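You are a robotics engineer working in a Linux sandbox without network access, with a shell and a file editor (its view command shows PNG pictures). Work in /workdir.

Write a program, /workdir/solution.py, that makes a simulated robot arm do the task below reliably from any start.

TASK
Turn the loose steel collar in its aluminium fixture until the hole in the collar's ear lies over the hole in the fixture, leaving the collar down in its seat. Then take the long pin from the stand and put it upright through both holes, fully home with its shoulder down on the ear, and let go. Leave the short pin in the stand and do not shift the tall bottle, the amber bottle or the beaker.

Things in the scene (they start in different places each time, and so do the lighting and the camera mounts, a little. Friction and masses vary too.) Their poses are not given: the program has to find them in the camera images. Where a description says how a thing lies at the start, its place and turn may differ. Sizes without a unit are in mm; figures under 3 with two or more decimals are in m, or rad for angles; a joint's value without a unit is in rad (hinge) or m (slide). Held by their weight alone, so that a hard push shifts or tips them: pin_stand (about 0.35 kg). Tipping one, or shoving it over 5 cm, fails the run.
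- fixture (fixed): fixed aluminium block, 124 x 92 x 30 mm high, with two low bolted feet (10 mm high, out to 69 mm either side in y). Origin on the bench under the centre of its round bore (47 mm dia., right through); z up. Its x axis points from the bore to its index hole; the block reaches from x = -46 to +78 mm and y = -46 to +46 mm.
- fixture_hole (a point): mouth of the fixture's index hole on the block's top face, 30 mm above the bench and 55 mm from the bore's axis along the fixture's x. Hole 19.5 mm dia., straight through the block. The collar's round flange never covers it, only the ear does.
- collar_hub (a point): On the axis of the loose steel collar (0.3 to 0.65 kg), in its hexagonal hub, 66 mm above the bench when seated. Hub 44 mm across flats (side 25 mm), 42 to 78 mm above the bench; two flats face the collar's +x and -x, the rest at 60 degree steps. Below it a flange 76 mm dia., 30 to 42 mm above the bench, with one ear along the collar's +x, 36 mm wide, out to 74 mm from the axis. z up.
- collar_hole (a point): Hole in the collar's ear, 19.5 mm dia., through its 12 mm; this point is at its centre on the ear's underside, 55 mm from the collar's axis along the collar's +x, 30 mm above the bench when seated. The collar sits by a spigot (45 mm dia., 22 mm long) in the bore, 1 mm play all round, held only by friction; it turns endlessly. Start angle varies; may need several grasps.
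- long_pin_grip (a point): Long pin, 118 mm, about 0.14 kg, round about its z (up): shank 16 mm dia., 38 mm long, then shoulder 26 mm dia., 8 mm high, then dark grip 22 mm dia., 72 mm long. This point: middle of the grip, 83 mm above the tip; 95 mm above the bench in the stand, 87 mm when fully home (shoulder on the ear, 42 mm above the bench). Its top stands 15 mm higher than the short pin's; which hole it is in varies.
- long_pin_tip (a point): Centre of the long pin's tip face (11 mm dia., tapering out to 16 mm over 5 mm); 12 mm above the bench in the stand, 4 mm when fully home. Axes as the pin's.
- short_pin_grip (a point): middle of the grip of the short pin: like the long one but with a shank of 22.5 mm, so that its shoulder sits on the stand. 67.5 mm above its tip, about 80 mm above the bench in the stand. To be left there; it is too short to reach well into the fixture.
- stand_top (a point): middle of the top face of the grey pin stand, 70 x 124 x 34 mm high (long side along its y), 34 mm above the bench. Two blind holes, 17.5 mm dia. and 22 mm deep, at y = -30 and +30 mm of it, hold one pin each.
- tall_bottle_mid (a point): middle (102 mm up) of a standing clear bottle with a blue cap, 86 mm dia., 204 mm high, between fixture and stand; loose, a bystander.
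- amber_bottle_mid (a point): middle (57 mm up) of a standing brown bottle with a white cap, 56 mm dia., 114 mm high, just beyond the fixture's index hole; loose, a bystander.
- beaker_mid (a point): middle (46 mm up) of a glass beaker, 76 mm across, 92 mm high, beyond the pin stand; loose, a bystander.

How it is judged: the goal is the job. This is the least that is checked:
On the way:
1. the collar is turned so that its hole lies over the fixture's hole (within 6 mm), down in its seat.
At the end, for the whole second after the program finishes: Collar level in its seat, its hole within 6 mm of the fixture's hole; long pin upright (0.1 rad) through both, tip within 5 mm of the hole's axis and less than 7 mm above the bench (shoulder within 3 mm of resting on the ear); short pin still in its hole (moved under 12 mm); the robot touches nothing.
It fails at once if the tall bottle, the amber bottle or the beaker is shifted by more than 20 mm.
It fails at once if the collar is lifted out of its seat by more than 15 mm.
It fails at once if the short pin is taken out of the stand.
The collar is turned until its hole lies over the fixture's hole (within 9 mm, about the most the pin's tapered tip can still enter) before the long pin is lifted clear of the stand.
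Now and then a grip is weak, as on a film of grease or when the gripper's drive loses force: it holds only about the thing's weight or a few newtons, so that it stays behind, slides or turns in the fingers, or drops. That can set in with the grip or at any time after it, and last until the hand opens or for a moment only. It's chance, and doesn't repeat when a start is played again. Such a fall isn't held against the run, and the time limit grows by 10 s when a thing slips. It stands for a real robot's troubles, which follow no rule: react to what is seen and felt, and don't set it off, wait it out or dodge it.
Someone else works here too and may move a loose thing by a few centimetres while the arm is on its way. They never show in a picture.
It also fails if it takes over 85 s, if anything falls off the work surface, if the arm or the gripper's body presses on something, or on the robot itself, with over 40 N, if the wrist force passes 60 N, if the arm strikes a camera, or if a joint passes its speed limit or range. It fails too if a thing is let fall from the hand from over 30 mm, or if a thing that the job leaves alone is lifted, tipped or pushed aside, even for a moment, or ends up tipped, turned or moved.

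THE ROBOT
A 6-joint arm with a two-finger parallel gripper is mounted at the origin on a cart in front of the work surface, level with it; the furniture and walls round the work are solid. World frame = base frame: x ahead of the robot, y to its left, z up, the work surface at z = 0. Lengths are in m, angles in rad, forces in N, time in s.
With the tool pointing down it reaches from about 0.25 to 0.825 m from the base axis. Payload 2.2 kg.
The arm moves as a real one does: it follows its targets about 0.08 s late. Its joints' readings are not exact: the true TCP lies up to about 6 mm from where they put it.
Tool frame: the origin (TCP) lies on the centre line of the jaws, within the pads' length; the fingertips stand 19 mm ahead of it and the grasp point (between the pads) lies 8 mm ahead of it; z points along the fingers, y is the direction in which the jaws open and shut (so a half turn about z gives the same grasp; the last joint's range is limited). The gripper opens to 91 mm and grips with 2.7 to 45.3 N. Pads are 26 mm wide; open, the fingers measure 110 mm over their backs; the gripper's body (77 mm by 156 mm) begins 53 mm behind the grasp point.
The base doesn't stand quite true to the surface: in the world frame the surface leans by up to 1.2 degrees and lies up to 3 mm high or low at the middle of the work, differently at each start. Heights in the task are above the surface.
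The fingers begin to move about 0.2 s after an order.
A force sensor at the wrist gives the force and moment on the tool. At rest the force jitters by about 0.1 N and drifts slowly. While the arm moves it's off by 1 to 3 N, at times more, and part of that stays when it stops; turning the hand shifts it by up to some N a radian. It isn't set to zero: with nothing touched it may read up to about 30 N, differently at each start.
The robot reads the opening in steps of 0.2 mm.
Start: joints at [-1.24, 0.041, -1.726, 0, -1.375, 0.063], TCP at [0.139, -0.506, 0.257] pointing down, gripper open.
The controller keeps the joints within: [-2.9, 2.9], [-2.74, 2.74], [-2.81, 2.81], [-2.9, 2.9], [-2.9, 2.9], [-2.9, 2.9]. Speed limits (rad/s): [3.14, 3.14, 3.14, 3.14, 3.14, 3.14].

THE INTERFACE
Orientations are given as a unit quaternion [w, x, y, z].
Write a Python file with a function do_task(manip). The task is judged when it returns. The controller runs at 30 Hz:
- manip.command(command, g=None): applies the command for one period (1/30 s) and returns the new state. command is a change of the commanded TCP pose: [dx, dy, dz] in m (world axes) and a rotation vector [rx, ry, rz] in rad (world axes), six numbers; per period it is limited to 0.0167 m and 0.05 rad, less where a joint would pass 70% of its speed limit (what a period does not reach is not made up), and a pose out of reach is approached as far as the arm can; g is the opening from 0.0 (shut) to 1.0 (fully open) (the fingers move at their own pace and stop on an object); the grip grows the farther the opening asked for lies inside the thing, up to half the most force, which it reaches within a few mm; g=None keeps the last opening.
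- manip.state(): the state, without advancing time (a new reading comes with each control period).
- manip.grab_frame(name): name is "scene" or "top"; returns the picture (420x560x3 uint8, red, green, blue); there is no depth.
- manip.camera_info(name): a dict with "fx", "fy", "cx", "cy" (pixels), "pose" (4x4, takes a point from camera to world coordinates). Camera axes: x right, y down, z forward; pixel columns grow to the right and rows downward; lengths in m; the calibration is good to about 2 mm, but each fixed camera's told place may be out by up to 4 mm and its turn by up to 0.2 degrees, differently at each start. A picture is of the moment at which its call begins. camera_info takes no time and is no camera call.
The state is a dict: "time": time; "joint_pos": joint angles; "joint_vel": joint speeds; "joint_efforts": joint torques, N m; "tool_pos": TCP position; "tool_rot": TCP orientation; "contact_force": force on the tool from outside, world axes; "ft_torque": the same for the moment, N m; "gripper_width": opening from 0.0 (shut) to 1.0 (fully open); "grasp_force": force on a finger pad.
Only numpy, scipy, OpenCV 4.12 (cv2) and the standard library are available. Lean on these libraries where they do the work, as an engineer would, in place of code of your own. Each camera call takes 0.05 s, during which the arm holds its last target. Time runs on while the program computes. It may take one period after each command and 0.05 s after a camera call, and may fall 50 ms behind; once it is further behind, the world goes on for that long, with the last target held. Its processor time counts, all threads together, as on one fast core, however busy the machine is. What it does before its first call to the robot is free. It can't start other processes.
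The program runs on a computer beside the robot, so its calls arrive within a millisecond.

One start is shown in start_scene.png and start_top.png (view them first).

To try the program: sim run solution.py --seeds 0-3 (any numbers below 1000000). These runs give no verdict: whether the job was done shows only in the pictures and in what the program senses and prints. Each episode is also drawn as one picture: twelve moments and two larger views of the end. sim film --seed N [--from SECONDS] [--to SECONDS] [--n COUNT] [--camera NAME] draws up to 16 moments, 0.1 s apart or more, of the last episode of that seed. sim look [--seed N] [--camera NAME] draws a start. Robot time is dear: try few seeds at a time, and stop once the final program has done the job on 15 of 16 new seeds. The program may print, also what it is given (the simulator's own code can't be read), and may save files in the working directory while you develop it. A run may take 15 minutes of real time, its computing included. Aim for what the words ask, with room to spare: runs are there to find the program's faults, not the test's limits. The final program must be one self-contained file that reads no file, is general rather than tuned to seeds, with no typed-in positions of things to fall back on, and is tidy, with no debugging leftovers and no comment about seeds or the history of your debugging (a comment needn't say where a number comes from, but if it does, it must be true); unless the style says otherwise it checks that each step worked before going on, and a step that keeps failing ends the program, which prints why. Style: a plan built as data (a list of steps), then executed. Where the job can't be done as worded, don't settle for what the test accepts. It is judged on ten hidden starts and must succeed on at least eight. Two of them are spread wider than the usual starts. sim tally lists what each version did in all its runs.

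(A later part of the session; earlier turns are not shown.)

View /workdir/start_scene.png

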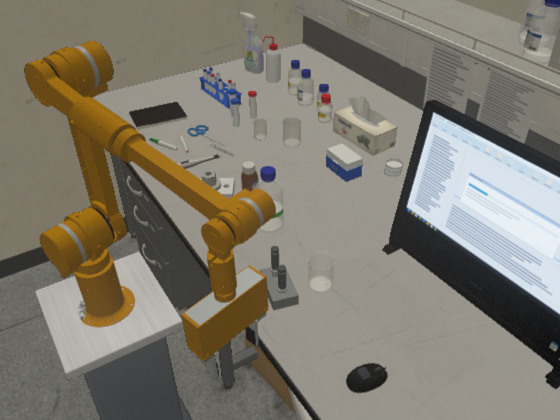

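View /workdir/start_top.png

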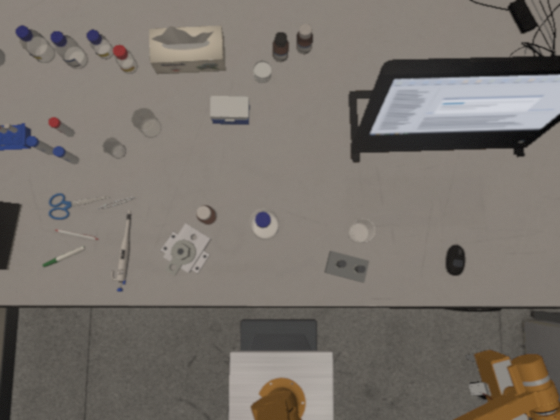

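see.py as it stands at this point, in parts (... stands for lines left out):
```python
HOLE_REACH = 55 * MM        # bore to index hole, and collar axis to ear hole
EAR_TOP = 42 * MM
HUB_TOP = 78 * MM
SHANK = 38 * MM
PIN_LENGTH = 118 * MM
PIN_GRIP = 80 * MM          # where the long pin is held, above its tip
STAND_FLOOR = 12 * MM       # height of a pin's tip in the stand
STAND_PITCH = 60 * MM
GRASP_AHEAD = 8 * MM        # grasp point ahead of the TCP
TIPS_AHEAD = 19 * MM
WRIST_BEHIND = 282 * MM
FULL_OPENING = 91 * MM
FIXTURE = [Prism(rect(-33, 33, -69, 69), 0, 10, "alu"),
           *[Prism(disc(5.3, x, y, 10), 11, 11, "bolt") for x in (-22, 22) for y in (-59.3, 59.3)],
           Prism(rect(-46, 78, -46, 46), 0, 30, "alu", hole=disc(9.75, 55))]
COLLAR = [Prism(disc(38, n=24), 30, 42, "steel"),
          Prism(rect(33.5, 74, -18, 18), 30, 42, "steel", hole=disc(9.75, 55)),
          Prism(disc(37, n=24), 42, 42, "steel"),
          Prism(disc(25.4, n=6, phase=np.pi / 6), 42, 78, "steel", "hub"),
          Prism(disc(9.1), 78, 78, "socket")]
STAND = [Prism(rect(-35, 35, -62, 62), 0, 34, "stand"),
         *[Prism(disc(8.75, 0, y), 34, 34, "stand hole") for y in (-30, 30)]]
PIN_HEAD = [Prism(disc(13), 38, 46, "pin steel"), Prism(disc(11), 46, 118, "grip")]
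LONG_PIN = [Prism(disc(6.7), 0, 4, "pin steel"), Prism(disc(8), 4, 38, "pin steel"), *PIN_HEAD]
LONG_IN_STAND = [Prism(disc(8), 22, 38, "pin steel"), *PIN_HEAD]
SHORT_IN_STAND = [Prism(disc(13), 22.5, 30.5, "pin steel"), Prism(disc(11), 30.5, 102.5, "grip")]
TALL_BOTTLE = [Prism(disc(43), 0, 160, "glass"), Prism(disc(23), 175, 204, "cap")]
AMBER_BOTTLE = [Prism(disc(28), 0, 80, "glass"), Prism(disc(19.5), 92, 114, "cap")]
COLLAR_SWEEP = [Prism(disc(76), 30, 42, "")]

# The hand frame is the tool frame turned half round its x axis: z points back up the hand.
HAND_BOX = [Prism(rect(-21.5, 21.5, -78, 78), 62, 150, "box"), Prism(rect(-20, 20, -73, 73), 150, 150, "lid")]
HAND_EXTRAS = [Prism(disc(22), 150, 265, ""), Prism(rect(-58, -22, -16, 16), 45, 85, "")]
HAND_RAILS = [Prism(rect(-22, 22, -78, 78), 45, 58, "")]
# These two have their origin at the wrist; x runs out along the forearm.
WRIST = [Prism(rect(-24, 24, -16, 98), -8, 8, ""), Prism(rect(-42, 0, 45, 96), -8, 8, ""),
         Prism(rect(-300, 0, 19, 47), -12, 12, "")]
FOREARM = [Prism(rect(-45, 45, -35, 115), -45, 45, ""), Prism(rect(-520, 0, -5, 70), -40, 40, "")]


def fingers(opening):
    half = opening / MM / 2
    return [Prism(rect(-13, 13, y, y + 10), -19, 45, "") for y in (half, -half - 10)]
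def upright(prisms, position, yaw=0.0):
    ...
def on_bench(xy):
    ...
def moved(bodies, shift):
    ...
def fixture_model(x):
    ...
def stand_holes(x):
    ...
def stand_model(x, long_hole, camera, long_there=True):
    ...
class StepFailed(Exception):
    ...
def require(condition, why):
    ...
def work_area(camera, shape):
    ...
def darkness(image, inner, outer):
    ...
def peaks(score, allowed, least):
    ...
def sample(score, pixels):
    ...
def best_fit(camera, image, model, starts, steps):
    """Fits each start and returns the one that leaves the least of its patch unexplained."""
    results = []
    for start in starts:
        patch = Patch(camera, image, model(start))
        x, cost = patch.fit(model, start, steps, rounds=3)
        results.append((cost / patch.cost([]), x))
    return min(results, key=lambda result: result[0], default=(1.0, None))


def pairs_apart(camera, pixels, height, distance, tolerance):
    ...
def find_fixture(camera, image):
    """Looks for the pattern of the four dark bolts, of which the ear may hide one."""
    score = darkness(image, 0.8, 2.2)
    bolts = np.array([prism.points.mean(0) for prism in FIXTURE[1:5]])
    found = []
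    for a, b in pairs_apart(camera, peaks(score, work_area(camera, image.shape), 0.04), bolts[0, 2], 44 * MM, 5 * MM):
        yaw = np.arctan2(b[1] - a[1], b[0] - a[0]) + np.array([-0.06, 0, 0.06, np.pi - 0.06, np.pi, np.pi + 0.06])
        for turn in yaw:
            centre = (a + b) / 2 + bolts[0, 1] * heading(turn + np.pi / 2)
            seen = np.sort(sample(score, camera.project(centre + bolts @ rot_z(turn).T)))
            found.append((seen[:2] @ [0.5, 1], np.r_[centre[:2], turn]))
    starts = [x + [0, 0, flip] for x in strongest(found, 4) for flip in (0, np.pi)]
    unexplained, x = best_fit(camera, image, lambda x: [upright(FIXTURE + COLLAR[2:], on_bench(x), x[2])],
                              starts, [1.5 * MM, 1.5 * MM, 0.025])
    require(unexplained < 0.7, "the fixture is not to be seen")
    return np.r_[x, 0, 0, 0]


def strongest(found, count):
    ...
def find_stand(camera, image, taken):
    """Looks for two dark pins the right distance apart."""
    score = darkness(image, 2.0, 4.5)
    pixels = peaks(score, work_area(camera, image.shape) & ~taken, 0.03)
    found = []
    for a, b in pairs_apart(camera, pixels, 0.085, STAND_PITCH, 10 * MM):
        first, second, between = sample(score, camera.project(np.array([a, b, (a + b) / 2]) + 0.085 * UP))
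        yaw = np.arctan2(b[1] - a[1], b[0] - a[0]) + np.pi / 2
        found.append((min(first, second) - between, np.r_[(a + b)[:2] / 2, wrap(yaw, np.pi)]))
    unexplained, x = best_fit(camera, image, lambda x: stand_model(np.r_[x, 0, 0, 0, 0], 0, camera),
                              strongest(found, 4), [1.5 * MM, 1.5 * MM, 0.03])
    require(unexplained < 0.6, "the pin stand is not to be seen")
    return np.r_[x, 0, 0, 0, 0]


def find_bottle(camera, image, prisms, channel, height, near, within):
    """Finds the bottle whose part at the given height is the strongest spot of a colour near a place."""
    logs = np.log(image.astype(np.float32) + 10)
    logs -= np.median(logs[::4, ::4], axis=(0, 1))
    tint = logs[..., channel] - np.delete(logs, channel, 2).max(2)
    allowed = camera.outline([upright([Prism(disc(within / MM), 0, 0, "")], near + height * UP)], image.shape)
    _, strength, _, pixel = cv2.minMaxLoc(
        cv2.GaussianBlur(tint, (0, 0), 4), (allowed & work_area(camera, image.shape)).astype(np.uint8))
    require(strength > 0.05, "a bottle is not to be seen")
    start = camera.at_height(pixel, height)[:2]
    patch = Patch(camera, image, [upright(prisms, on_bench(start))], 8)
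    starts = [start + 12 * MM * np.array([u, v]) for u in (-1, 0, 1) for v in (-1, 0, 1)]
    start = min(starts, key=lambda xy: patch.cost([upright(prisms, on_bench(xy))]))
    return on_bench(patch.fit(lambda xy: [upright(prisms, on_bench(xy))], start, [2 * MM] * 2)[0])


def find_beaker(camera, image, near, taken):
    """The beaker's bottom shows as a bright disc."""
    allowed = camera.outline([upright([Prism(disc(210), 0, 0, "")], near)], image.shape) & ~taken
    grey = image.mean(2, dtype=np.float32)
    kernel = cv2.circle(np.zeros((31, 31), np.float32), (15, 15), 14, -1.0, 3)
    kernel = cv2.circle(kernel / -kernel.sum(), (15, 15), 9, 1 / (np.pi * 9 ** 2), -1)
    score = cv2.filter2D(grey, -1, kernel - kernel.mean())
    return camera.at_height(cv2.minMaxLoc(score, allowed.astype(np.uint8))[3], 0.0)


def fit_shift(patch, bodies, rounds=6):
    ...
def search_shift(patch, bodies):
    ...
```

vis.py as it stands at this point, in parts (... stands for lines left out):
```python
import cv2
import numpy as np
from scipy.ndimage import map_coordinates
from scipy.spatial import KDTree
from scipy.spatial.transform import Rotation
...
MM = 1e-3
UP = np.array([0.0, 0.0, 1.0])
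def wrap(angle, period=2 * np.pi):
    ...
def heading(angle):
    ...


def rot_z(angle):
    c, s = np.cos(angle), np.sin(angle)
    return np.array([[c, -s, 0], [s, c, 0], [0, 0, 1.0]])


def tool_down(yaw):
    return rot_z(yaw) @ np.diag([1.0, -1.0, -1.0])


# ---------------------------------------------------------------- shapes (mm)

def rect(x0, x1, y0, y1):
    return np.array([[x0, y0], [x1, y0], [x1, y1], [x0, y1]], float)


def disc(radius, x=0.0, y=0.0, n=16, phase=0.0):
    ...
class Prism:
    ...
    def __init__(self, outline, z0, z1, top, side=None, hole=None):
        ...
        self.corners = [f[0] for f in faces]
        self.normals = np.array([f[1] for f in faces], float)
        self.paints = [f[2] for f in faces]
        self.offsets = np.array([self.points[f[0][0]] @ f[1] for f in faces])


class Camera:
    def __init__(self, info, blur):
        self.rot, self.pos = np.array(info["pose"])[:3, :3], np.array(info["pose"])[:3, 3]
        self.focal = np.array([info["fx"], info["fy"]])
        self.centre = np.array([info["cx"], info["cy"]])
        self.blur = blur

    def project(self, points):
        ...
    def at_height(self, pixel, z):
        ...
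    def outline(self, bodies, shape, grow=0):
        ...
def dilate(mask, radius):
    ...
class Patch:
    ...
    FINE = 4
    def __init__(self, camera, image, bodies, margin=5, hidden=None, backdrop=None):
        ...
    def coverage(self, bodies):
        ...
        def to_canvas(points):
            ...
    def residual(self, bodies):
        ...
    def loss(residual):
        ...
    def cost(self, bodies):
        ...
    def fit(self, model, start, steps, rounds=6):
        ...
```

```bash
cd /workdir; python3 - <<'E'
s=open('see.py').read()
s=s.replace('''WRIST = [Prism(rect(-24, 24, -16, 98), -8, 8, ""), Prism(rect(-42, 0, 45, 96), -8, 8, ""),
         Prism(rect(-300, 0, 19, 47), -12, 12, "")]''','''WRIST = [Prism(rect(-24, 25, -16, 102), -8, 8, ""), Prism(rect(-42, 0, 45, 102), -8, 8, ""),
         Prism(rect(-300, 0, 29, 56), -10, 10, "")]''')
s=s.replace('''    grey = image.mean(2, dtype=np.float32)
    kernel''','''    grey = image.mean(2, dtype=np.float32)
    grey = np.maximum(grey, np.median(grey[allowed]) - 10)
    kernel''')
s=s.replace("for u in (-1, 0, 1) for v in (-1, 0, 1)]","for u in range(-3, 4) for v in range(-3, 4)]").replace("start + 12 * MM","start + 8 * MM").replace("on_bench(start))], 8)","on_bench(start))], 10)")
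s=s.replace("results.append((cost / patch.cost([]), x))","results.append((cost / patch.cost([]) + cost / len(patch.pixels), x))")
s=s.replace("unexplained < 0.7","misfit < 0.8").replace("unexplained < 0.6","misfit < 0.7").replace("unexplained, x","misfit, x").replace("default=(1.0, None)","default=(np.inf, None)").replace("strongest(found, 4), [1.5","strongest(found, 6), [1.5")
s=s.replace('''"""Fits each start and returns the one that leaves the least of its patch unexplained."""''','''"""Fits each start; returns the least misfit (share left unexplained plus cost a pixel) and its pose."""''')
open('see.py','w').write(s)
E
export OMP_NUM_THREADS=1; python3 t5.py | cut -c1-170
cat > act.py <<'E'


# ---------------------------------------------------------------- the arm

PERIOD = 1 / 30
YAW_RANGE = 2.65            # of the hand about the arm's bearing; the last joint stops at 2.9


def rot_y(angle):
    c, s = np.cos(angle), np.sin(angle)
    return np.array([[c, 0, s], [0, 1.0, 0], [-s, 0, c]])


def hand_rotation(pose):
    """A pose is the TCP's x, y and z, the hand's yaw, and its pitch about the line of the jaws."""
    return rot_z(pose[3]) @ rot_y(pose[4])


def bearing(position):
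    return np.arctan2(position[1], position[0])


def beyond(value, band):
    """The part of a force vector that lies outside a dead band."""
    size = np.linalg.norm(value)
    return value * max(0.0, 1 - band / max(size, 1e-9))


class PinLost(StepFailed):
    pass


class Arm:
    def __init__(self, manip):
        self.manip = manip
        self.state = manip.state()
        joints = self.state["joint_pos"]
        self.pose = np.r_[self.position, joints[0] - joints[5], 0.0]    # as commanded
        self.carrying = False
        self.free_readings = []
        self.turning_bias = np.zeros(3)
        self.zero = np.array(self.state["contact_force"], float)

    @property
    def position(self):
        return np.array(self.state["tool_pos"])

    @property
    def rotation(self):
        return Rotation.from_quat(self.state["tool_rot"], scalar_first=True).as_matrix() * [1, -1, -1]

    @property
    def opening(self):
        return self.state["gripper_width"] * FULL_OPENING

    @property
    def force(self):
        return self.state["contact_force"] - self.rotation @ self.turning_bias - self.zero

    def tick(self, pose=None, opening=None):
        pose = self.pose if pose is None else np.array(pose, float)
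        turn = Rotation.from_matrix(hand_rotation(pose) @ hand_rotation(self.pose).T).as_rotvec()
        self.state = self.manip.command(np.r_[pose[:3] - self.pose[:3], turn],
                                        None if opening is None else opening / FULL_OPENING)
        self.pose = pose
        if self.carrying and self.opening < 12 * MM:
            self.carrying = False
            raise PinLost("the pin has left the fingers")

    def shift(self, step):
        self.tick(self.pose + np.r_[step, 0, 0])

    def wait(self, seconds):
        for _ in range(round(seconds / PERIOD)):
            self.tick()

    def tare(self):
        """Zeroes the wrist force, and fits the part of its offset that turns with the hand."""
        if self.free_readings:
            rows = np.vstack([np.c_[np.eye(3), rot] for rot, _ in self.free_readings])
            forces = np.concatenate([force for _, force in self.free_readings])
            self.turning_bias = np.linalg.solve(rows.T @ rows + np.diag([0, 0, 0, 1, 1, 5.0]), rows.T @ forces)[3:]
        readings = []
        for _ in range(4):
            self.tick()
            readings.append(self.force)
        self.zero = self.zero + np.mean(readings, 0)

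    def timed(self, path, speed, turn_rate):
        """The poses, one a period, along path(0..1) with a smooth start and stop."""
        poses = np.array([path(u) for u in np.linspace(0, 1, 21)])
        rates = np.diff(poses, axis=0) * 20
        swing = np.diff([bearing(pose) for pose in poses]) * 20
        length, angle = np.linalg.norm(rates[:, :3], axis=1).max(), np.linalg.norm(rates[:, 3:], axis=1).max()
        joint = max(np.abs(swing).max(), np.abs(swing - rates[:, 3]).max())
        acceleration = 1.0 if self.carrying else 2.0
        seconds = max(1.5 * length / speed, 1.5 * angle / turn_rate, 1.5 * joint / 1.7,
                      np.sqrt(6 * length / acceleration), np.sqrt(6 * angle / 6.0))
        u = np.linspace(0, 1, int(seconds / PERIOD) + 2)[1:]
        return [path(t) for t in u * u * (3 - 2 * u)]

    def follow(self, path, speed=0.45, limit=15.0):
        """Moves through free space; backs off and fails on meeting anything."""
        trail = [self.pose]
        for pose in self.timed(path, speed, 1.35):
            self.tick(pose)
            trail.append(pose)
            if np.linalg.norm(self.force) > limit:
                for earlier in trail[:-12:-1]:
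                    self.tick(earlier)
                raise StepFailed("the hand met something on its way")
            if not self.carrying:
                self.free_readings.append((self.rotation, np.array(self.state["contact_force"])))

    def move(self, goal, **limits):
        start, goal = self.pose, np.asarray(goal, float)
        self.follow(lambda u: start + u * (goal - start), **limits)

    def move_to_height(self, z, **limits):
        self.move(np.r_[self.pose[:2], z, self.pose[3:]], **limits)

    def swing(self, goal):
        """Moves on an arc round the base."""
        a, b = (np.r_[np.hypot(*pose[:2]), bearing(pose), pose[2:]] for pose in (self.pose, goal))

        def path(u):
            radius, angle, *rest = a + u * (b - a)
            return np.r_[radius * heading(angle)[:2], rest]
        self.follow(path)

    def settle(self):
        """Waits for the arm to arrive; whatever the controller did not reach is dropped from the pose."""
        self.wait(0.27)
        if np.linalg.norm(self.position - self.pose[:3]) > 5 * MM:
            self.pose = np.r_[self.position, self.pose[3:]]
        self.tare()

    def set_jaws(self, opening, each_period=None):
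        """Orders an opening and waits until the fingers have stopped."""
        self.tick(opening=opening)
        recent = []
        while len(recent) < 10 or (np.ptp(recent[-4:]) > 0.3 * MM and len(recent) < 60):
            (each_period or self.tick)()
            recent.append(self.opening)

    def give_way(self, band=2.0):
        """One period's worth of yielding to the force on the hand."""
        return np.clip(beyond(self.force, band) * COMPLIANCE, -0.015, 0.015) * PERIOD

    def press_down(self, lowest, speed, force, yielding):
        """Descends until the force has held the hand up for a moment; returns whether it did."""
        held = 0
        for _ in range(int((self.pose[2] - lowest) / speed / PERIOD) + 60):
            if self.position[2] < lowest:
                return False
            push = self.force[2]
            step = self.give_way(1.5) * [1, 1, 0] if yielding else np.zeros(3)
            step[2] = -PERIOD * (speed if push < 2.0 and not held else np.clip((force - push) * COMPLIANCE, -0.02, speed))
            self.shift(step)
            held = held + 1 if push > 0.6 * force else max(held - 2, 0)
            if held > 8:
                return True
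        return True

    def bodies(self, shift=0.0):
        """Hand rotation and position, then wrist rotation and position."""
        joints = self.state["joint_pos"]
        forearm = rot_z(joints[0]) @ rot_y(joints[1] - joints[2] - np.pi / 2)
        position = self.position + shift
        return (self.rotation, position), (forearm, position + WRIST_BEHIND * self.rotation[:, 2])

    def outline(self, camera, shape):
        """Generous mask of the pixels the arm covers."""
        hand, wrist = self.bodies()
        parts = HAND_BOX + HAND_EXTRAS + HAND_RAILS + fingers(self.opening)
        return camera.outline([(parts, *hand), (FOREARM, *wrist)], shape, 6)


COMPLIANCE = 0.6 * MM       # m/s of yielding per newton


# ---------------------------------------------------------------- room for the hand

def box_points(x0, x1, y0, y1, z0, z1, pitch=11):
    axes = [np.linspace(a, b, int((b - a) / pitch) + 2) for a, b in ((x0, x1), (y0, y1), (z0, z1))]
    points = np.stack(np.meshgrid(*axes), -1).reshape(-1, 3)
    on_edge = (points == [x0, y0, z0]) | (points == [x1, y1, z1])
    return points[on_edge.sum(1) >= 2] * MM


def hand_points(opening):
    """Points on the edges of the fingers, the body and the bracket on its side, in the hand frame."""
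    half = opening / MM / 2
    return np.r_[box_points(-13, 13, half, half + 10, -19, 45), box_points(-13, 13, -half - 10, -half, -19, 45),
                 box_points(-28, 28, -78, 78, 45, 150, 15), box_points(-60, -22, -18, 18, 42, 85, 20)]


def post(place, radius, height):
    return place, 0.0, np.zeros(2), radius * MM, height * MM


def block(place, yaw, half_sizes, height):
    return place, yaw, np.array(half_sizes) * MM, 0.0, height * MM


def clearance(points, obstacles):
    """Least distance from points (..., n, 3) to obstacles, which are posts and blocks on the bench."""
    least = np.full(points.shape[:-2], np.inf)
    for place, yaw, half_sizes, radius, height in obstacles:
        local = (points - place) @ rot_z(yaw)
        outside = np.maximum(np.abs(local[..., :2]) - half_sizes, 0)
        aside, above = np.hypot(outside[..., 0], outside[..., 1]) - radius, local[..., 2] - height
        distance = np.hypot(np.maximum(aside, 0), np.maximum(above, 0)) + np.minimum(np.maximum(aside, above), 0)
        least = np.minimum(least, distance.min(-1))
    return least


def pose_clearance(poses, points, obstacles):
    return clearance(np.array([points @ hand_rotation(pose).T + pose[:3] for pose in poses]), obstacles)


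def yaws_in_range(position, step=0.06):
    return bearing(position) + np.arange(-YAW_RANGE, YAW_RANGE, step)


def roomiest(poses, points, obstacles, yaw_now):
    """The pose with the most room, and among those with ample room the one needing the least turning."""
    room = pose_clearance(poses, points, obstacles)
    best = np.argmax(np.minimum(room, 30 * MM) - 1.5 * MM * np.abs(np.array(poses)[:, 3] - yaw_now))
    require(room[best] > 2 * MM, "there is no room for the hand")
    return poses[best]


def plan_turn(hub, collar_yaw, turn, obstacles):
    """A grasp on two flats of the hub and as much of the turn as can be made with it: (pose, angle)."""
    yaws = yaws_in_range(hub, 0.04)
    starts = collar_yaw + np.pi / 6 + np.arange(-18, 19) * np.pi / 3
    starts = starts[(starts > yaws[0]) & (starts < yaws[-1])]
    options = []
    for height in (66 * MM, 72 * MM):
        position = hub + (height + GRASP_AHEAD) * UP
        room = pose_clearance([np.r_[position, yaw, 0] for yaw in yaws], hand_points(FULL_OPENING), obstacles)
        for start in starts:
            angles = np.linspace(0, turn, 60)
            along = np.minimum.accumulate(np.interp(start + angles, yaws, room, left=-1, right=-1))
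            for margin in (20 * MM, 14 * MM, 9 * MM, 4 * MM):
                if along[0] >= margin:
                    angle = angles[along >= margin][-1]
                    rest = abs(turn - angle)
                    grasps = 1 + np.ceil(rest / max(abs(angle), 1e-3) - 1e-6)
                    cost = grasps + 18 * MM / margin + 30 * (height - 66 * MM) + 0.05 * abs(start - bearing(hub))
                    options.append((cost, np.r_[position, start, 0], angle))
    require(options, "there is no room for the hand round the hub")
    return min(options, key=lambda option: option[0])[1:]


def plan_carry(start, goal, points, obstacles):
    """A curve from pose to pose that keeps the fingers and the pin away from the obstacles."""
    def curve(bulge):
        return lambda u: start + u * (goal - start) + 4 * u * (1 - u) * np.r_[bulge, 0, 0]

    def cost(bulge):
        poses = np.array([curve(bulge)(u) for u in np.linspace(0, 1, 30)])
        room = pose_clearance(poses, points, obstacles)
        radii = np.hypot(poses[:, 0], poses[:, 1])
        outside = np.maximum(min(0.42, radii[0], radii[-1]) - radii, 0) + np.maximum(radii - 0.76, 0)
        return (np.linalg.norm(bulge) + 3 * outside.max() + 2 * np.maximum(50 * MM - room, 0).mean()
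                + 30 * max(20 * MM - room.min(), 0))

    along = heading(bearing(goal - start))
    across = np.cross(UP, along)
    bulges = [a * across + b * along for a in np.arange(-0.2, 0.21, 0.025) for b in (-0.06, 0, 0.06)]
    return curve(min(bulges, key=cost))


# ---------------------------------------------------------------- what the robot knows

class Bench:
    """Where things are. Poses are kept as the top camera sees them; to_arm() brings them to the arm's terms."""

    def __init__(self, manip, arm):
        self.manip, self.arm = manip, arm
        self.top = Camera("top", manip.camera_info("top"), 0.8)
        self.side = Camera("scene", manip.camera_info("scene"), 0.55)
        self.cameras = self.top, self.side
        self.views = {}             # camera: last picture of the unobstructed bench
        self.arm_in_view = {}
        self.fixture = self.stand = self.tall = self.amber = self.beaker = self.long_hole = None
        self.side_shift = {}        # thing: how far off the side camera sees it, or None if hidden
        self.hand_shift = {}        # camera: how far off it sees the hand

    def grab(self, camera):
        return self.manip.grab_frame(camera.name)

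    def photograph(self):
        for camera in self.cameras:
            self.views[camera] = self.grab(camera)
            self.arm_in_view[camera] = self.arm.outline(camera, self.views[camera].shape)

    def bottles(self):
        return [upright(TALL_BOTTLE, self.tall), upright(AMBER_BOTTLE, self.amber)]

    def side_patch(self, bodies, margin=6):
        image, distance = self.views[self.side], lambda body: np.linalg.norm(body[2] - self.side.pos)
        in_front = [body for body in self.bottles() if distance(body) < distance(bodies[0])]
        hidden = self.side.outline(in_front, image.shape, 4) | self.arm_in_view[self.side]
        return Patch(self.side, image, bodies, margin, hidden)

    def see_fixture(self):
        image = self.views[self.top]
        x = find_fixture(self.top, image) if self.fixture is None else self.fixture
        patch = Patch(self.top, image, [upright(FIXTURE + COLLAR_SWEEP, on_bench(x), x[2])], 3)
        starts = [np.r_[x[:3], x[2] + angle, 0, 0] for angle in np.arange(36) * np.pi / 18]
        start = min(starts, key=lambda x: patch.cost(fixture_model(x)))
        self.fixture, _ = patch.fit(fixture_model, start, [1.5 * MM, 1.5 * MM, 0.025, 0.03, 1.5 * MM, 1.5 * MM], 8)

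    def see_fixture_from_side(self):
        bodies = fixture_model(self.fixture)
        patch = self.side_patch(bodies)
        self.side_shift["fixture"] = search_shift(patch, bodies)[0] if patch.visible > 0.3 else None

    def see_bottles(self):
        image, bore = self.views[self.top], on_bench(self.fixture)
        self.amber = find_bottle(self.top, image, AMBER_BOTTLE, 0, 0.05, bore + 0.13 * heading(self.fixture[2]), 0.12)
        self.tall = find_bottle(self.top, image, TALL_BOTTLE, 2, 0.2, bore, 0.5)

    def see_stand(self):
        """Finds the stand with both pins in it, and which is the long one if the side camera can tell."""
        image = self.views[self.top]
        others = fixture_model(self.fixture) + self.bottles()
        taken = self.top.outline(others, image.shape, 2)
        x = find_stand(self.top, image, taken)
        if self.stand is not None:
            x[2] = self.stand[2] + wrap(x[2] - self.stand[2], np.pi)
        models = [stand_model(x, hole, self.side) for hole in (0, 1)]
        patch = self.side_patch(models[0] + models[1])
        fits = [search_shift(patch, model) for model in models] if patch.visible > 0.15 else None
        if fits and self.long_hole is None:
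            costs = [cost for _, cost in fits]
            note("long?", costs, patch.visible, [f[0] * 1000 for f in fits])
            if max(costs) > 1.1 * min(costs) + 60:
                self.long_hole = int(np.argmin(costs))
        hole = self.long_hole or 0
        patch = Patch(self.top, image, stand_model(x, hole, self.top), hidden=taken)
        self.stand, _ = patch.fit(lambda x: stand_model(x, hole, self.top), x, [1.5 * MM] * 2 + [0.03] + [1.5 * MM] * 4)
        self.side_shift["stand"] = fits[hole][0] if fits and self.long_hole is not None else None
        taken = self.top.outline(others + stand_model(x, hole, self.top), image.shape, 8)
        self.beaker = find_beaker(self.top, image, on_bench(x), taken)

    def see_hand(self, camera, image):
        """How far off a camera sees the hand from where the arm's joints put it."""
        shift = self.hand_shift.get(camera)
        for _ in range(2):
            hand, wrist = self.arm.bodies(0.0 if shift is None else shift)
            hidden = camera.outline([(HAND_EXTRAS, *hand), (WRIST, *wrist)], image.shape, 1) | self.arm_in_view[camera]
            patch = Patch(camera, image, [(HAND_BOX, *hand)], 4, hidden, self.views[camera])
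            step, cost = (search_shift if shift is None else fit_shift)(patch, [(HAND_BOX, *hand)])
            shift = step if shift is None else shift + step
        note("hand", camera.name, shift * 1000, patch.visible, cost / len(patch.pixels))
        require(np.linalg.norm(shift) < 25 * MM, "the hand is not where the cameras expect it")
        self.hand_shift[camera] = shift

    def to_arm(self, point, thing):
        """What to add to a point of a thing, as seen from the top, to get it in the arm's terms.

        Crosses the two cameras' lines of sight, each corrected by how that camera sees the hand nearby."""
        sights = [(self.top, np.zeros(3), 0.5 * MM), (self.side, self.side_shift.get(thing), 1.2 * MM)]
        normal, total = np.outer(UP, UP) / (6 * MM) ** 2, np.zeros(3)
        for camera, shift, spread in sights:
            if shift is not None:
                ray = (point - camera.pos) / np.linalg.norm(point - camera.pos)
                across = (np.eye(3) - np.outer(ray, ray)) / spread ** 2
                normal, total = normal + across, total + across @ (shift - self.hand_shift[camera])
        return np.linalg.solve(normal, total)

    def unchanged(self, bodies, pictures):
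        """Whether the bodies still look as in the last unobstructed views, as far as the arm lets them be seen."""
        for camera, image in pictures.items():
            region = camera.outline(bodies, image.shape, 2) & ~self.arm.outline(camera, image.shape)
            region &= ~self.arm_in_view[camera]
            differs = np.abs(image[region].astype(int) - self.views[camera][region]).max(1) > 22
            note("changed", camera.name, differs.sum(), len(differs))
            if differs.sum() > 25 + 0.04 * len(differs):
                return False
        return True

    def obstacles(self, offset, hub=True):
        bore, yaw = on_bench(self.fixture), self.fixture[2]
        things = [post(self.tall, 43, 175), post(self.tall, 27, 204), post(self.amber, 28, 114),
                  post(self.beaker, 42, 92), block(on_bench(self.stand), self.stand[2], (35, 62), 34)]
        things += [post(on_bench(tip), 13, 115) for i, tip in enumerate(stand_holes(self.stand)) if i != self.long_hole]
        if hub:
            things += [post(bore, 26, 78), post(bore, 38, 42), block(bore + 16 * MM * heading(yaw), yaw, (62, 46), 30),
                       block(bore, yaw, (33, 69), 12), block(self.holes()[1], self.fixture[3], (19, 18), 42)]
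        return [(place + offset, *rest) for place, *rest in things]

    def holes(self):
        """The fixture's hole and the ear's hole, at the height of the bench."""
        x = self.fixture
        return (on_bench(x) + HOLE_REACH * heading(x[2]), on_bench(x[:2] + x[4:6]) + HOLE_REACH * heading(x[3]))

    def turn_needed(self):
        x = self.fixture
        return wrap(bearing(self.holes()[0] - on_bench(x[:2] + x[4:6])) - x[3])
E
python3 - <<'E'
s=open('/workdir/vis.py').read()
s=s.replace("def __init__(self, info, blur):\n","def __init__(self, name, info, blur):\n        self.name = name\n").replace('''def tool_down(yaw):
    return rot_z(yaw) @ np.diag([1.0, -1.0, -1.0])


''','')
open('/workdir/vis.py','w').write(s)
E
sed -i "s/Camera(o\[/Camera('',o[/g" t4.py t5.py
cat > plan.py <<'E'


# ---------------------------------------------------------------- the job

LOOKOUT = np.array([0.25, 0.17, 0.27, 0.6, 0.0])    # the arm is out of both cameras' way here
TRAVEL_HEIGHT = 0.26        # TCP height at which the fingertips pass over the tall bottle
HOVER_HEIGHT = 0.19         # TCP height at which the hand's body passes over it
CARRY_HEIGHT = 0.135        # of the pin's tip: above everything but the tall bottle
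PIN_OPENING = 52 * MM


class Job:
    """The steps. Each checks its own outcome and raises StepFailed if it is not as it should be."""

    def __init__(self, manip):
        self.arm = Arm(manip)
        self.bench = Bench(manip, self.arm)
        self.offset = np.zeros(3)   # from the top camera's terms to the arm's, where the hand is working
        self.turn_left = 0.0
        self.yaw_error = 0.0        # by how much the collar ends up short of where the hand turns it
        self.held = None            # the pin's grip point in the hand (x, z) and its pitch there

    # ---- shared moves

    def travel(self, goal):
        arm = self.arm
        if arm.pose[2] < TRAVEL_HEIGHT - 10 * MM:
            arm.move_to_height(TRAVEL_HEIGHT, speed=0.35)
        arm.swing(np.r_[goal[:2], max(goal[2], TRAVEL_HEIGHT), goal[3:]])
        arm.move(goal)
        arm.settle()

    def stand_back(self):
        self.travel(LOOKOUT)
        self.bench.photograph()

    def hover_over(self, point, thing):
        """Goes above a point and finds there how the cameras and the arm disagree."""
        self.travel(np.r_[point[:2], HOVER_HEIGHT, bearing(point), 0])
        pictures = {camera: self.bench.grab(camera) for camera in self.bench.cameras}
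        for camera, image in pictures.items():
            self.bench.see_hand(camera, image)
        self.offset = self.bench.to_arm(point, thing)
        note("offset", thing, self.offset * 1000, self.bench.side_shift.get(thing))

    def confirm_in_place(self, bodies):
        pictures = {camera: self.bench.grab(camera) for camera in self.bench.cameras}
        for group in (bodies, *[[bottle] for bottle in self.bench.bottles()]):
            require(self.bench.unchanged(group, pictures), "something has been moved")

    def descend_round(self, pose, bodies, overlap):
        """Lowers the open hand from its hover to a grasp, looking again before and after the fingers pass the top."""
        arm = self.arm
        arm.move(np.r_[pose[:2], arm.pose[2], pose[3:]])
        arm.move_to_height(min(arm.pose[2], pose[2] + overlap + 15 * MM), speed=0.25)
        arm.settle()
        self.confirm_in_place(bodies)
        arm.move(arm.pose + np.r_[pose[:2] - arm.position[:2], pose[2] - arm.position[2], 0, 0], speed=0.08, limit=7.0)
        arm.settle()
        self.confirm_in_place(bodies)

    def let_go(self, opening):
        self.arm.carrying = False
        self.arm.set_jaws(opening)
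        require(self.arm.opening > opening - 3 * MM, "the fingers do not open")

    # ---- looking

    def survey(self):
        self.stand_back()
        bench = self.bench
        bench.see_fixture()
        bench.see_bottles()
        bench.see_fixture_from_side()
        bench.see_stand()
        note("fixture", bench.fixture, "turn", bench.turn_needed(), "stand", bench.stand, bench.long_hole)

    def collar_is_aligned(self):
        return abs(self.bench.turn_needed()) * HOLE_REACH < 1.5 * MM

    # ---- the collar

    def turn_collar(self):
        arm, bench = self.arm, self.bench
        bore = on_bench(bench.fixture)
        arm.tick(opening=FULL_OPENING)
        self.hover_over(bore + 0.05 * UP, "fixture")
        collar_yaw, turn = bench.fixture[3], bench.turn_needed()
        obstacles = bench.obstacles(self.offset, hub=False)
        for grasp in range(5):
            pose, angle = plan_turn(bore + self.offset, collar_yaw + self.yaw_error, turn, obstacles)
            note("grasp", pose, angle, turn)
            self.descend_round(pose, [] if grasp else fixture_model(bench.fixture), 25 * MM)
            self.twist_hub(angle)
            self.let_go(70 * MM)
            collar_yaw, turn = collar_yaw + angle, turn - angle
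            if abs(turn) < 1e-3:
                return
            arm.tick(opening=FULL_OPENING)
            arm.move_to_height(HOVER_HEIGHT, speed=0.3)
        raise StepFailed("the hand has too little room to turn the collar")

    def twist_hub(self, angle):
        arm = self.arm
        arm.set_jaws(54 * MM)
        arm.set_jaws(34 * MM, lambda: arm.shift(arm.give_way()))
        width = arm.opening
        note("hub width", width * 1000, arm.force, arm.state["grasp_force"])
        require(abs(width - 44 * MM) < 3 * MM, "the fingers are not on the hub's flats")
        probe(self)
        start = arm.pose
        turning = arm.timed(lambda u: start + [0, 0, 0, u * angle, 0], 0.1, 1.1)
        for yaw in [pose[3] for pose in turning] + [start[3] + angle] * 8:
            arm.tick(np.r_[arm.pose[:3] + arm.give_way(3.0), yaw, 0])
            require(np.linalg.norm(arm.force) < 30, "the collar is jammed")
            require(arm.opening < width + 2.5 * MM, "the hub has slipped in the fingers")
        probe(self)

    def check_collar(self):
        self.survey()
        if not self.collar_is_aligned() and abs(self.bench.turn_needed()) < 0.07:
            self.yaw_error += self.bench.turn_needed()
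        require(self.collar_is_aligned(), "the holes are not in line yet")

    # ---- the pin

    def grasp_pin(self):
        arm, bench = self.arm, self.bench
        grip = stand_holes(bench.stand)[bench.long_hole] + PIN_GRIP * UP
        arm.tick(opening=PIN_OPENING)
        self.hover_over(grip, "stand")
        position = grip + self.offset + GRASP_AHEAD * UP
        pose = roomiest([np.r_[position, yaw, 0] for yaw in yaws_in_range(position)],
                        hand_points(PIN_OPENING), bench.obstacles(self.offset), arm.pose[3])
        self.descend_round(pose, stand_model(bench.stand, bench.long_hole, bench.side), 50 * MM)
        arm.set_jaws(10 * MM * 0, lambda: arm.shift(arm.give_way(1.0)))
        note("pin width", arm.opening * 1000, arm.force, arm.state["grasp_force"], arm.position - position)
        require(abs(arm.opening - 22 * MM) < 2.5 * MM, "the fingers are not on the pin's grip")
        arm.carrying = True
        self.held = np.array([0, -GRASP_AHEAD, 0])

    def held_pin(self, held, rotation, position):
        axes = rotation @ rot_y(held[2])
        return LONG_PIN, axes, position + rotation @ [held[0], 0, held[1]] - PIN_GRIP * axes[:, 2]

    def pose_for_tip(self, tip, yaw):
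        """The pose that holds the pin upright with its tip at a point."""
        pose = np.array([0, 0, 0, yaw, -self.held[2] if abs(self.held[2]) > 0.04 else 0.0])
        pose[:3] = tip - self.held_pin(self.held, hand_rotation(pose), np.zeros(3))[2]
        return pose

    def see_pin_in_hand(self):
        """Measures with the side camera how the pin sits in the fingers."""
        arm, bench = self.arm, self.bench
        image = bench.grab(bench.side)
        bench.see_hand(bench.side, image)
        hand, _ = arm.bodies(bench.hand_shift[bench.side])
        starts = [self.held + [0, slide * MM, pitch] for slide in range(-40, 16, 5) for pitch in (-0.3, -0.15, 0, 0.15, 0.3)]
        hidden = bench.side.outline([(fingers(arm.opening) + HAND_BOX + HAND_EXTRAS + HAND_RAILS, *hand)], image.shape, 1)

        def model(held):
            return [self.held_pin(held, *hand)]
        patch = Patch(bench.side, image, [model(held)[0] for held in starts], 4, hidden, bench.views[bench.side])
        start = min(starts, key=lambda held: patch.cost(model(held)))
        self.held, cost = patch.fit(model, start, [1.2 * MM, 1.5 * MM, 0.025], 8)
        note("held", self.held * 1000, cost, patch.cost([]), len(patch.pixels))

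    def lift_pin(self):
        arm = self.arm
        arm.move_to_height(arm.pose[2] + 28 * MM, speed=0.06, limit=8.0)
        arm.move_to_height(CARRY_HEIGHT + PIN_GRIP + GRASP_AHEAD + self.offset[2], speed=0.2)
        arm.settle()
        self.see_pin_in_hand()

    def carry_pin(self):
        arm, bench = self.arm, self.bench
        above = np.mean(bench.holes(), 0) + self.fixture_offset + CARRY_HEIGHT * UP
        side_on = bearing(above - bench.side.pos) - np.pi / 2
        goal = self.pose_for_tip(above, side_on)
        _, axes, tip = self.held_pin(self.held, np.eye(3), np.zeros(3))
        points = np.r_[box_points(-13, 13, -21, 21, -19, 45, 40), box_points(-11, 11, -11, 11, 0, 80, 40) @ axes.T + tip]
        arm.follow(plan_carry(arm.pose, goal, points, bench.obstacles(self.offset)), speed=0.35)
        arm.settle()

    def insert_pin(self):
        arm, bench = self.arm, self.bench
        self.see_pin_in_hand()
        mouth = np.mean(bench.holes(), 0) + self.fixture_offset + EAR_TOP * UP
        home = roomiest([self.pose_for_tip(mouth - SHANK * UP, yaw) for yaw in yaws_in_range(mouth)],
                        hand_points(40 * MM), bench.obstacles(self.fixture_offset), arm.pose[3])
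        arm.move(np.r_[home[:2], arm.pose[2], home[3:]])
        arm.move_to_height(home[2] + SHANK + 10 * MM, speed=0.15, limit=8.0)
        arm.settle()
        arm.move(arm.pose + np.r_[home[:2] - arm.position[:2], 0, 0, 0])
        arm.press_down(home[2] - 8 * MM, 0.025, 6.0, True)
        note("inserted", (arm.position - home[:3]) * 1000, arm.force)
        require(abs(arm.position[2] - home[2]) < 6 * MM, "the pin has not gone home")

    def release_pin(self):
        self.let_go(40 * MM)

    def check_pin(self):
        self.stand_back()


def do_task(manip):
    job = Job(manip)
    job.survey()
    job.turn_collar()
    job.fixture_offset = job.offset
    job.check_collar()
    job.grasp_pin()
    job.lift_pin()
    job.carry_pin()
    job.insert_pin()
    job.release_pin()
    job.check_pin()
E
cat > harness.py <<'E'


# ---- development harness
import pickle, traceback, os
np.set_printoptions(precision=3, suppress=True, linewidth=200)
LOG={'ticks':[],'frames':[],'notes':[]}
class Spy:
    def __init__(s,m): s.m=m; s.t=0
    def state(s): return s.m.state()
    def camera_info(s,n): LOG[n]=s.m.camera_info(n); return LOG[n]
    def command(s,c,g=None):
        st=s.m.command(c,g); s.t=st['time']; LOG['ticks'].append((np.array(c),g,st)); return st
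    def grab_frame(s,n):
        im=s.m.grab_frame(n); LOG['frames'].append((n,s.m.state(),im)); return im
def note(*a): print('%.1f'%SPY.t,*[round(float(x),3) if isinstance(x,(float,np.floating)) else x for x in a])
PROBES=[]
def probe(job):
    if not DO_PROBE: return
    arm=job.arm;R=arm.rotation;res=[]
    for ax in (1,0):
        d=R[:,ax];e=[]
        p0=arm.pose.copy();arm.wait(.2);f0=arm.force
        for sg in(1,-1):
            for i in range(70):
                arm.shift(d*sg*.003*PERIOD)
                if -sg*(arm.force@d)>4:break
            e.append(arm.position@d)
        arm.move(p0);res.append((np.mean(e),e[0]-e[1]))
    c=on_bench(job.bench.fixture)+job.offset
    mid=R[:,1]*res[0][0]+R[:,0]*res[1][0]
    note('PROBE mid-est',(mid-c)[:2]*1000,'ydir',R[:2,1],'yerr',(res[0][0]-c@R[:,1])*1000,'play',res[0][1]*1000,res[1][1]*1000)
_do=do_task
def do_task(m):
    global SPY
    SPY=Spy(m)
    try: _do(SPY)
    except Exception: traceback.print_exc(file=__import__('sys').stdout)
    finally:
        k=int(abs(LOG['top']['pose'][0][3])*1e6);print('end %.1f log'%SPY.t,k)
        pickle.dump(LOG,open('d/r%d.pkl'%k,'wb'))
E
cat vis.py see.py act.py plan.py harness.py > dev.py; echo "DO_PROBE=True" >> dev.py; sim run dev.py --seeds 4-5
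```

```text
L/t100.png [0.39, 0.93, 1.4, 1.58, 1.23, 1.21, 1.83, 2.0] [0.08, 1.56, 1.73, 1.2, 1.15, 0.97] mg 120 turn 2.50 tall 0.152 [0.137 0.008]
L/t101.png [1.42, 1.47, 1.31, 1.44, 0.32, 0.99, 2.13, 1.86] [1.79, 1.92, 0.36, 1.08, 1.56, 1.68] mg 66 turn -2.98 tall 0.141 [0.132 0.007]
L/t102.png [1.5, 1.41, 1.55, 1.49, 0.49, 1.37, 1.69, 1.74] [1.06, 0.1, 1.6, 1.78, 2.27, 1.26] mg 294 turn 1.71 tall 0.323 [0.132 0.005]
L/t103.png [0.4, 1.13, 0.89, 0.91, 1.59, 1.67, 1.24, 1.27] [1.11, 0.27, 1.69, 1.12, 1.19, 1.28] mg 95 turn -2.82 tall 0.310 [ 0.138 -0.008]
L/t104.png [0.43, 1.31, 1.79, 1.77, 1.45, 1.49, 1.45, 1.42] [1.16, 0.1, 1.58, 1.38, 1.29, 1.22] mg 289 turn 1.83 tall 0.233 [0.137 0.01 ]
L/t105.png [0.86, 0.48, 1.41, 1.44, 1.43, 1.39, 2.22, 2.07] [1.97, 0.42, 1.59, 1.12, 1.7, 0.97] mg 154 turn -1.61 tall 0.189 [ 0.135 -0.002]
L/t106.png [2.52, 2.2, 0.4, 0.82, 1.25, 1.37, 1.44, 1.4] [1.78, 1.18, 0.17, 1.84, 1.47, 1.21] mg 130 turn 0.76 tall 0.257 [ 0.135 -0.008]
L/t107.png [0.98, 0.43, 1.49, 1.48, 1.08, 0.91, 1.33, 1.44] [1.13, 0.2, 1.67, 1.46, 1.27, 1.15] mg 89 turn -0.81 tall 0.328 [0.136 0.006]
L/t108.png [0.32, 1.15, 1.26, 1.39, 1.65, 1.51, 1.24, 1.25] [2.0, 0.06, 1.11, 1.63, 2.01, 0.96] mg 146 turn -2.69 tall 0.228 [ 0.144 -0.   ]
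L/t109.png [0.32, 1.11, 2.46, 2.44, 1.47, 1.62, 2.4, 2.33] [1.99, 0.17, 1.11, 0.96, 1.5, 1.06] mg 197 turn 1.84 tall 0.128 [0.146 0.005]
L/t110.png [0.98, 0.33, 1.12, 1.12, 1.86, 1.88, 1.79, 1.58] [1.69, 1.1, 0.12, 1.61, 1.41, 1.25] mg 179 turn -0.94 tall 0.250 [ 0.144 -0.002]
L/t111.png [0.77, 0.34, 1.34, 1.46, 1.27, 1.37, 1.2, 1.15] [1.12, 1.67, 0.06, 1.45, 1.67, 1.87] mg 219 turn -1.00 tall 0.165 [0.142 0.009]
L/t112.png [0.36, 0.73, 1.74, 1.72, 1.64, 1.98, 1.38, 1.33] [1.95, 0.07, 1.06, 1.47, 1.57, 1.3] mg 86 turn 0.80 tall 0.227 [ 0.142 -0.004]
L/t113.png [0.49, 1.12, 1.52, 1.57, 1.8, 1.62, 1.99, 1.91] [0.35, 1.76, 1.02, 1.53, 1.65, 1.02] mg 144 turn -2.05 tall 0.234 [ 0.144 -0.002]
L/t114.png [1.34, 1.45, 0.81, 0.35, 1.33, 1.4, 1.21, 1.22] [1.14, 0.44, 1.69, 1.54, 1.27, 1.29] mg 86 turn 2.86 tall 0.258 [ 0.136 -0.007]
L/t115.png [1.07, 0.35, 1.54, 1.55, 1.52, 1.29, 2.1, 1.82] [1.96, 0.32, 1.49, 1.07, 1.64, 1.23] mg 193 turn -2.93 tall 0.356 [0.136 0.005]
L/t116.png [0.95, 0.43, 2.35, 2.07, 1.46, 1.4, 1.19, 1.14] [0.17, 1.23, 1.03, 1.13, 1.2, 1.84] mg 234 turn 0.85 tall 0.311 [ 0.147 -0.007]
L/t117.png [1.71, 1.74, 0.86, 0.39, 1.47, 1.5, 2.06, 2.12] [1.16, 0.13, 1.59, 1.81, 1.24, 1.15] mg 52 turn -0.59 tall 0.200 [ 0.142 -0.006]
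L/t118.png [0.32, 0.77, 1.1, 1.09, 1.65, 1.51, 1.69, 1.44] [1.13, 0.49, 1.7, 1.57, 1.29, 1.2] mg 133 turn 2.23 tall 0.165 [0.135 0.004]
L/t119.png [0.43, 1.15, 1.6, 1.6, 1.66, 1.75, 2.02, 1.96] [1.16, 0.27, 1.68, 1.5, 1.03, 1.26] mg 195 turn -1.61 tall 0.158 [0.132 0.011]
L/t120.png [1.46, 1.48, 0.33, 1.09, 1.86, 1.77, 1.63, 1.56] [1.1, 0.26, 1.59, 1.69, 1.23, 1.21] mg 135 turn -2.35 tall 0.161 [0.136 0.011]
L/t121.png [0.52, 1.31, 2.06, 1.99, 2.24, 2.27, 1.69, 1.73] [1.01, 1.64, 0.08, 1.14, 0.98, 1.17] mg 245 turn 0.89 tall 0.259 [0.14  0.003]
L/t122.png [0.29, 0.99, 1.45, 1.43, 1.57, 1.56, 1.57, 1.53] [0.21, 1.07, 1.47, 1.25, 1.19, 1.23] mg 138 turn 2.45 tall 0.159 [ 0.147 -0.005]
L/t123.png [1.37, 1.47, 0.29, 0.96, 1.48, 1.55, 1.69, 1.93] [1.13, 0.19, 1.74, 2.35, 2.39, 1.31] mg 121 turn 1.50 tall 0.147 [ 0.143 -0.005]
L/t124.png [0.45, 1.15, 1.4, 1.46, 1.26, 1.29, 1.63, 1.57] [1.15, 0.33, 1.65, 1.32, 1.17, 1.25] mg 271 turn 0.68 tall 0.158 [ 0.137 -0.005]
L/t125.png [0.98, 0.41, 1.86, 2.08, 1.39, 1.44, 1.59, 1.44] [0.25, 1.56, 2.24, 1.28, 1.24, 1.21] mg 91 turn -1.73 tall 0.194 [ 0.134 -0.   ]
L/t126.png [1.59, 1.62, 0.78, 0.34, 1.52, 1.44, 1.15, 1.19] [1.11, 0.13, 1.85, 1.63, 2.4, 1.14] mg 74 turn -1.12 tall 0.302 [ 0.15  -0.002]
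L/t127.png [0.35, 0.79, 1.63, 1.82, 1.29, 1.26, 1.58, 1.65] [0.13, 1.54, 1.69, 1.24, 1.0, 1.22] mg 81 turn 0.86 tall 0.213 [0.136 0.011]
L/t128.png [1.35, 0.36, 2.24, 2.06, 1.45, 1.7, 2.01, 2.01] [2.12, 1.19, 1.76, 0.07, 2.2, 1.1] mg 257 turn 1.52 tall 0.223 [ 0.146 -0.005]
L/t129.png [2.36, 2.39, 0.41, 0.89, 1.3, 1.32, 1.34, 1.47] [1.09, 0.14, 1.51, 1.19, 1.22, 1.02] mg 107 turn -0.84 tall 0.198 [0.138 0.004]
L/t130.png [0.79, 0.32, 1.84, 2.12, 2.2, 2.16, 1.21, 1.25] [1.11, 0.25, 2.36, 1.7, 1.55, 1.26] mg 56 turn 2.15 tall 0.153 [ 0.143 -0.005]
L/t131.png [1.36, 1.47, 1.28, 1.36, 0.39, 0.76, 1.25, 1.17] [1.1, 0.24, 1.66, 1.56, 1.22, 1.2] mg 138 turn 2.01 tall 0.178 [0.139 0.006]
L/t132.png [1.4, 1.48, 1.53, 1.49, 1.07, 0.35, 1.52, 1.6] [1.08, 0.16, 1.46, 2.24, 1.15, 1.07] mg 203 turn -1.64 tall 0.185 [0.139 0.008]
L/t133.png [0.29, 0.75, 0.99, 0.99, 1.95, 1.65, 1.33, 1.34] [1.17, 0.15, 1.55, 1.71, 1.26, 1.27] mg 47 turn -1.68 tall 0.172 [0.139 0.   ]
L/t134.png [0.32, 0.88, 1.68, 1.59, 1.83, 1.85, 1.31, 1.3] [2.07, 0.08, 1.14, 1.82, 1.56, 1.79] mg 203 turn -0.80 tall 0.180 [ 0.134 -0.004]
L/t135.png [1.23, 0.41, 2.19, 2.12, 1.9, 2.01, 1.93, 2.13] [2.02, 1.13, 1.72, 0.14, 1.24, 2.1] mg 288 turn -1.15 tall 0.213 [0.14  0.004]
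L/t136.png [1.15, 0.45, 1.5, 1.63, 1.89, 1.99, 2.0, 1.92] [1.09, 0.07, 1.76, 1.2, 1.19, 0.98] mg 167 turn -1.28 tall 0.194 [0.137 0.001]
L/t137.png [0.29, 0.97, 1.4, 1.36, 1.47, 1.45, 1.4, 1.29] [1.16, 0.07, 1.76, 1.59, 1.48, 1.12] mg 100 turn 1.67 tall 0.190 [ 0.141 -0.008]
L/t138.png [1.15, 0.35, 1.63, 1.88, 1.77, 1.75, 1.31, 1.3] [1.03, 0.12, 1.88, 1.07, 1.27, 1.35] mg 169 turn -1.61 tall 0.224 [ 0.134 -0.014]
L/t139.png [2.35, 2.45, 2.24, 2.13, 1.22, 0.39, 1.75, 1.74] [2.06, 0.11, 1.5, 1.74, 1.13, 1.08] mg 241 turn -1.28 tall 0.174 [0.144 0.003]
seed 4: ran (28.37 s, 0.53 s of it while the program computed)
  peaks (forces smoothed over 0.04 s; joint_speed as a share of its limit): {'wrist_N': 15.88, 'joint_speed': 0.35}
  printed:
    3.8 long? [758.5531616210938, 397.9370422363281] 1.0 [array([ 1.171, -1.214, -0.528]), array([ 1.219, -1.259, -0.544])]
    3.8 fixture [0.556 0.182 5.777 8.572 0.001 0.   ] turn -2.803 stand [ 0.503 -0.214 -0.757  0.001  0.001  0.001  0.001] 1
    6.4 hand top [-5.723  1.154 -0.62 ] 0.467 0.157
    6.4 hand scene [-5.685  0.899 -2.78 ] 0.814 0.296
    6.4 offset fixture [ 5.649 -1.216  1.287] [-0.    -0.001 -0.001]
    6.4 grasp [0.562 0.181 0.075 0.718 0.   ] -2.803 -2.803
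    8.1 changed top 0 304
    8.1 changed scene 0 1555
    8.1 changed top 0 1089
    8.1 changed scene 10 2011
    8.1 changed top 0 416
    8.1 changed scene 4 832
    9.4 changed top 0 213
    9.4 changed scene 0 1042
    9.4 changed top 0 1089
    9.4 changed scene 0 1816
    9.4 changed top 0 445
    9.4 changed scene 0 832
    10.7 hub width 43.694 [ 1.165 -1.129  1.68 ] 22.637
    15.9 PROBE mid-est [ 0.634 -1.815] ydir [-0.659  0.752] yerr -1.78 play 2.256 1.683
    Traceback (most recent call last):
      File "/workdir/dev.py", line 1040, in do_task
        try: _do(SPY)
             ~~~^^^^^
      File "/workdir/dev.py", line 996, in do_task
        job.turn_collar()
        ~~~~~~~~~~~~~~~^^
      File "/workdir/dev.py", line 881, in turn_collar
        self.twist_hub(angle)
        ~~~~~~~~~~~~~~^^^^^^^
      File "/workdir/dev.py", line 904, in twist_hub
        probe(self)
        ~~~~~^^^^^^
      File "/workdir/dev.py", line 1032, in probe
        arm.move(p0);res.append((np.mean(e),e[0]-e[1]))
        ~~~~~~~~^^^^
      File "/workdir/dev.py", line 500, in move
        self.follow(lambda u: start + u * (goal - start), **limits)
        ~~~~~~~~~~~^^^^^^^^^^^^^^^^^^^^^^^^^^^^^^^^^^^^^^^^^^^^^^^^
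      File "/workdir/dev.py", line 494, in follow
        raise StepFailed("the hand met something on its way")
    program.StepFailed: the hand met something on its way
    end 27.1 log 445499
seed 5: ran (56.76 s, 1.12 s of it while the program computed)
  peaks (forces smoothed over 0.04 s; joint_speed as a share of its limit): {'wrist_N': 12.05, 'joint_speed': 0.36}
  printed:
    3.8 long? [222.581298828125, 443.3555908203125] 0.603 [array([-3.441,  2.766,  0.744]), array([-5.83 , -1.016, -5.561])]
    3.8 fixture [ 0.546 -0.218  6.023  8.822  0.    -0.001] turn -2.782 stand [ 0.624  0.276 -0.577 -0.001 -0.002 -0.001 -0.002] 0
    7.5 hand top [-4.408  2.176 -0.515] 0.398 0.189
    7.5 hand scene [-5.424  2.639 -0.886] 0.73 0.516
    7.5 offset fixture [ 4.832 -2.914 -4.459] [-0.002 -0.002 -0.004]
    7.5 grasp [ 0.551 -0.221  0.07  -0.079  0.   ] -2.782 -2.782
    9.1 changed top 0 20
    9.1 changed scene 0 1890
    9.1 changed top 0 984
    9.1 changed scene 7 2352
    9.1 changed top 0 0
    9.1 changed scene 0 1075
    10.4 changed top 0 5
    10.4 changed scene 0 1394
    10.4 changed top 0 984
    10.4 changed scene 6 2352
    10.4 changed top 0 42
    10.4 changed scene 0 1083
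    11.7 hub width 44.041 [0.053 0.42  0.775] 22.546
    17.7 PROBE mid-est [-1.256 -0.447] ydir [0.079 0.997] yerr -0.545 play 2.206 2.525
    30.0 PROBE mid-est [2.788 0.372] ydir [ 0.277 -0.961] yerr 0.416 play 1.581 0.27
    35.8 fixture [ 0.546 -0.218  6.022  6.044 -0.    -0.   ] turn -0.016 stand [ 0.624  0.276 -0.576 -0.001 -0.002 -0.001 -0.002] 0
    38.4 hand top [-2.652 -1.592 -0.348] 0.546 0.227
    38.4 hand scene [-5.376  1.869 -1.772] 0.825 0.267
    38.4 offset stand [2.399 1.368 1.671] [-0.004  0.003  0.   ]
    39.7 changed top 0 139
    39.7 changed scene 0 965
    39.7 changed top 0 985
    39.7 changed scene 0 2351
    39.7 changed top 0 550
    39.7 changed scene 0 1082
    41.4 changed top 0 36
    41.4 changed scene 0 582
    41.4 changed top 0 985
    41.4 changed scene 0 2351
    41.4 changed top 0 550
    41.4 changed scene 0 1082
    42.1 pin width 21.327 [-0.154  0.262 -0.239] 22.623 [-0.     0.     0.001]
    44.0 hand scene [-5.129  1.716 -1.77 ] 0.841 0.309
    44.0 held [-0.362 -6.437  1.345] 305.16 605.697 666
    46.7 hand scene [-5.239  2.999 -0.318] 0.646 0.458
    46.7 held [ 1.699 -6.272 -0.083] 201.004 568.229 1169
    51.1 inserted [1.004 0.55  0.072] [-1.909  0.619 12.012]
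    end 55.3 log 402466
seed 4 drawn, picture: /workdir/pics/film_8_4.png
seed 5 drawn, picture: /workdir/pics/film_8_5.png
2 run
```

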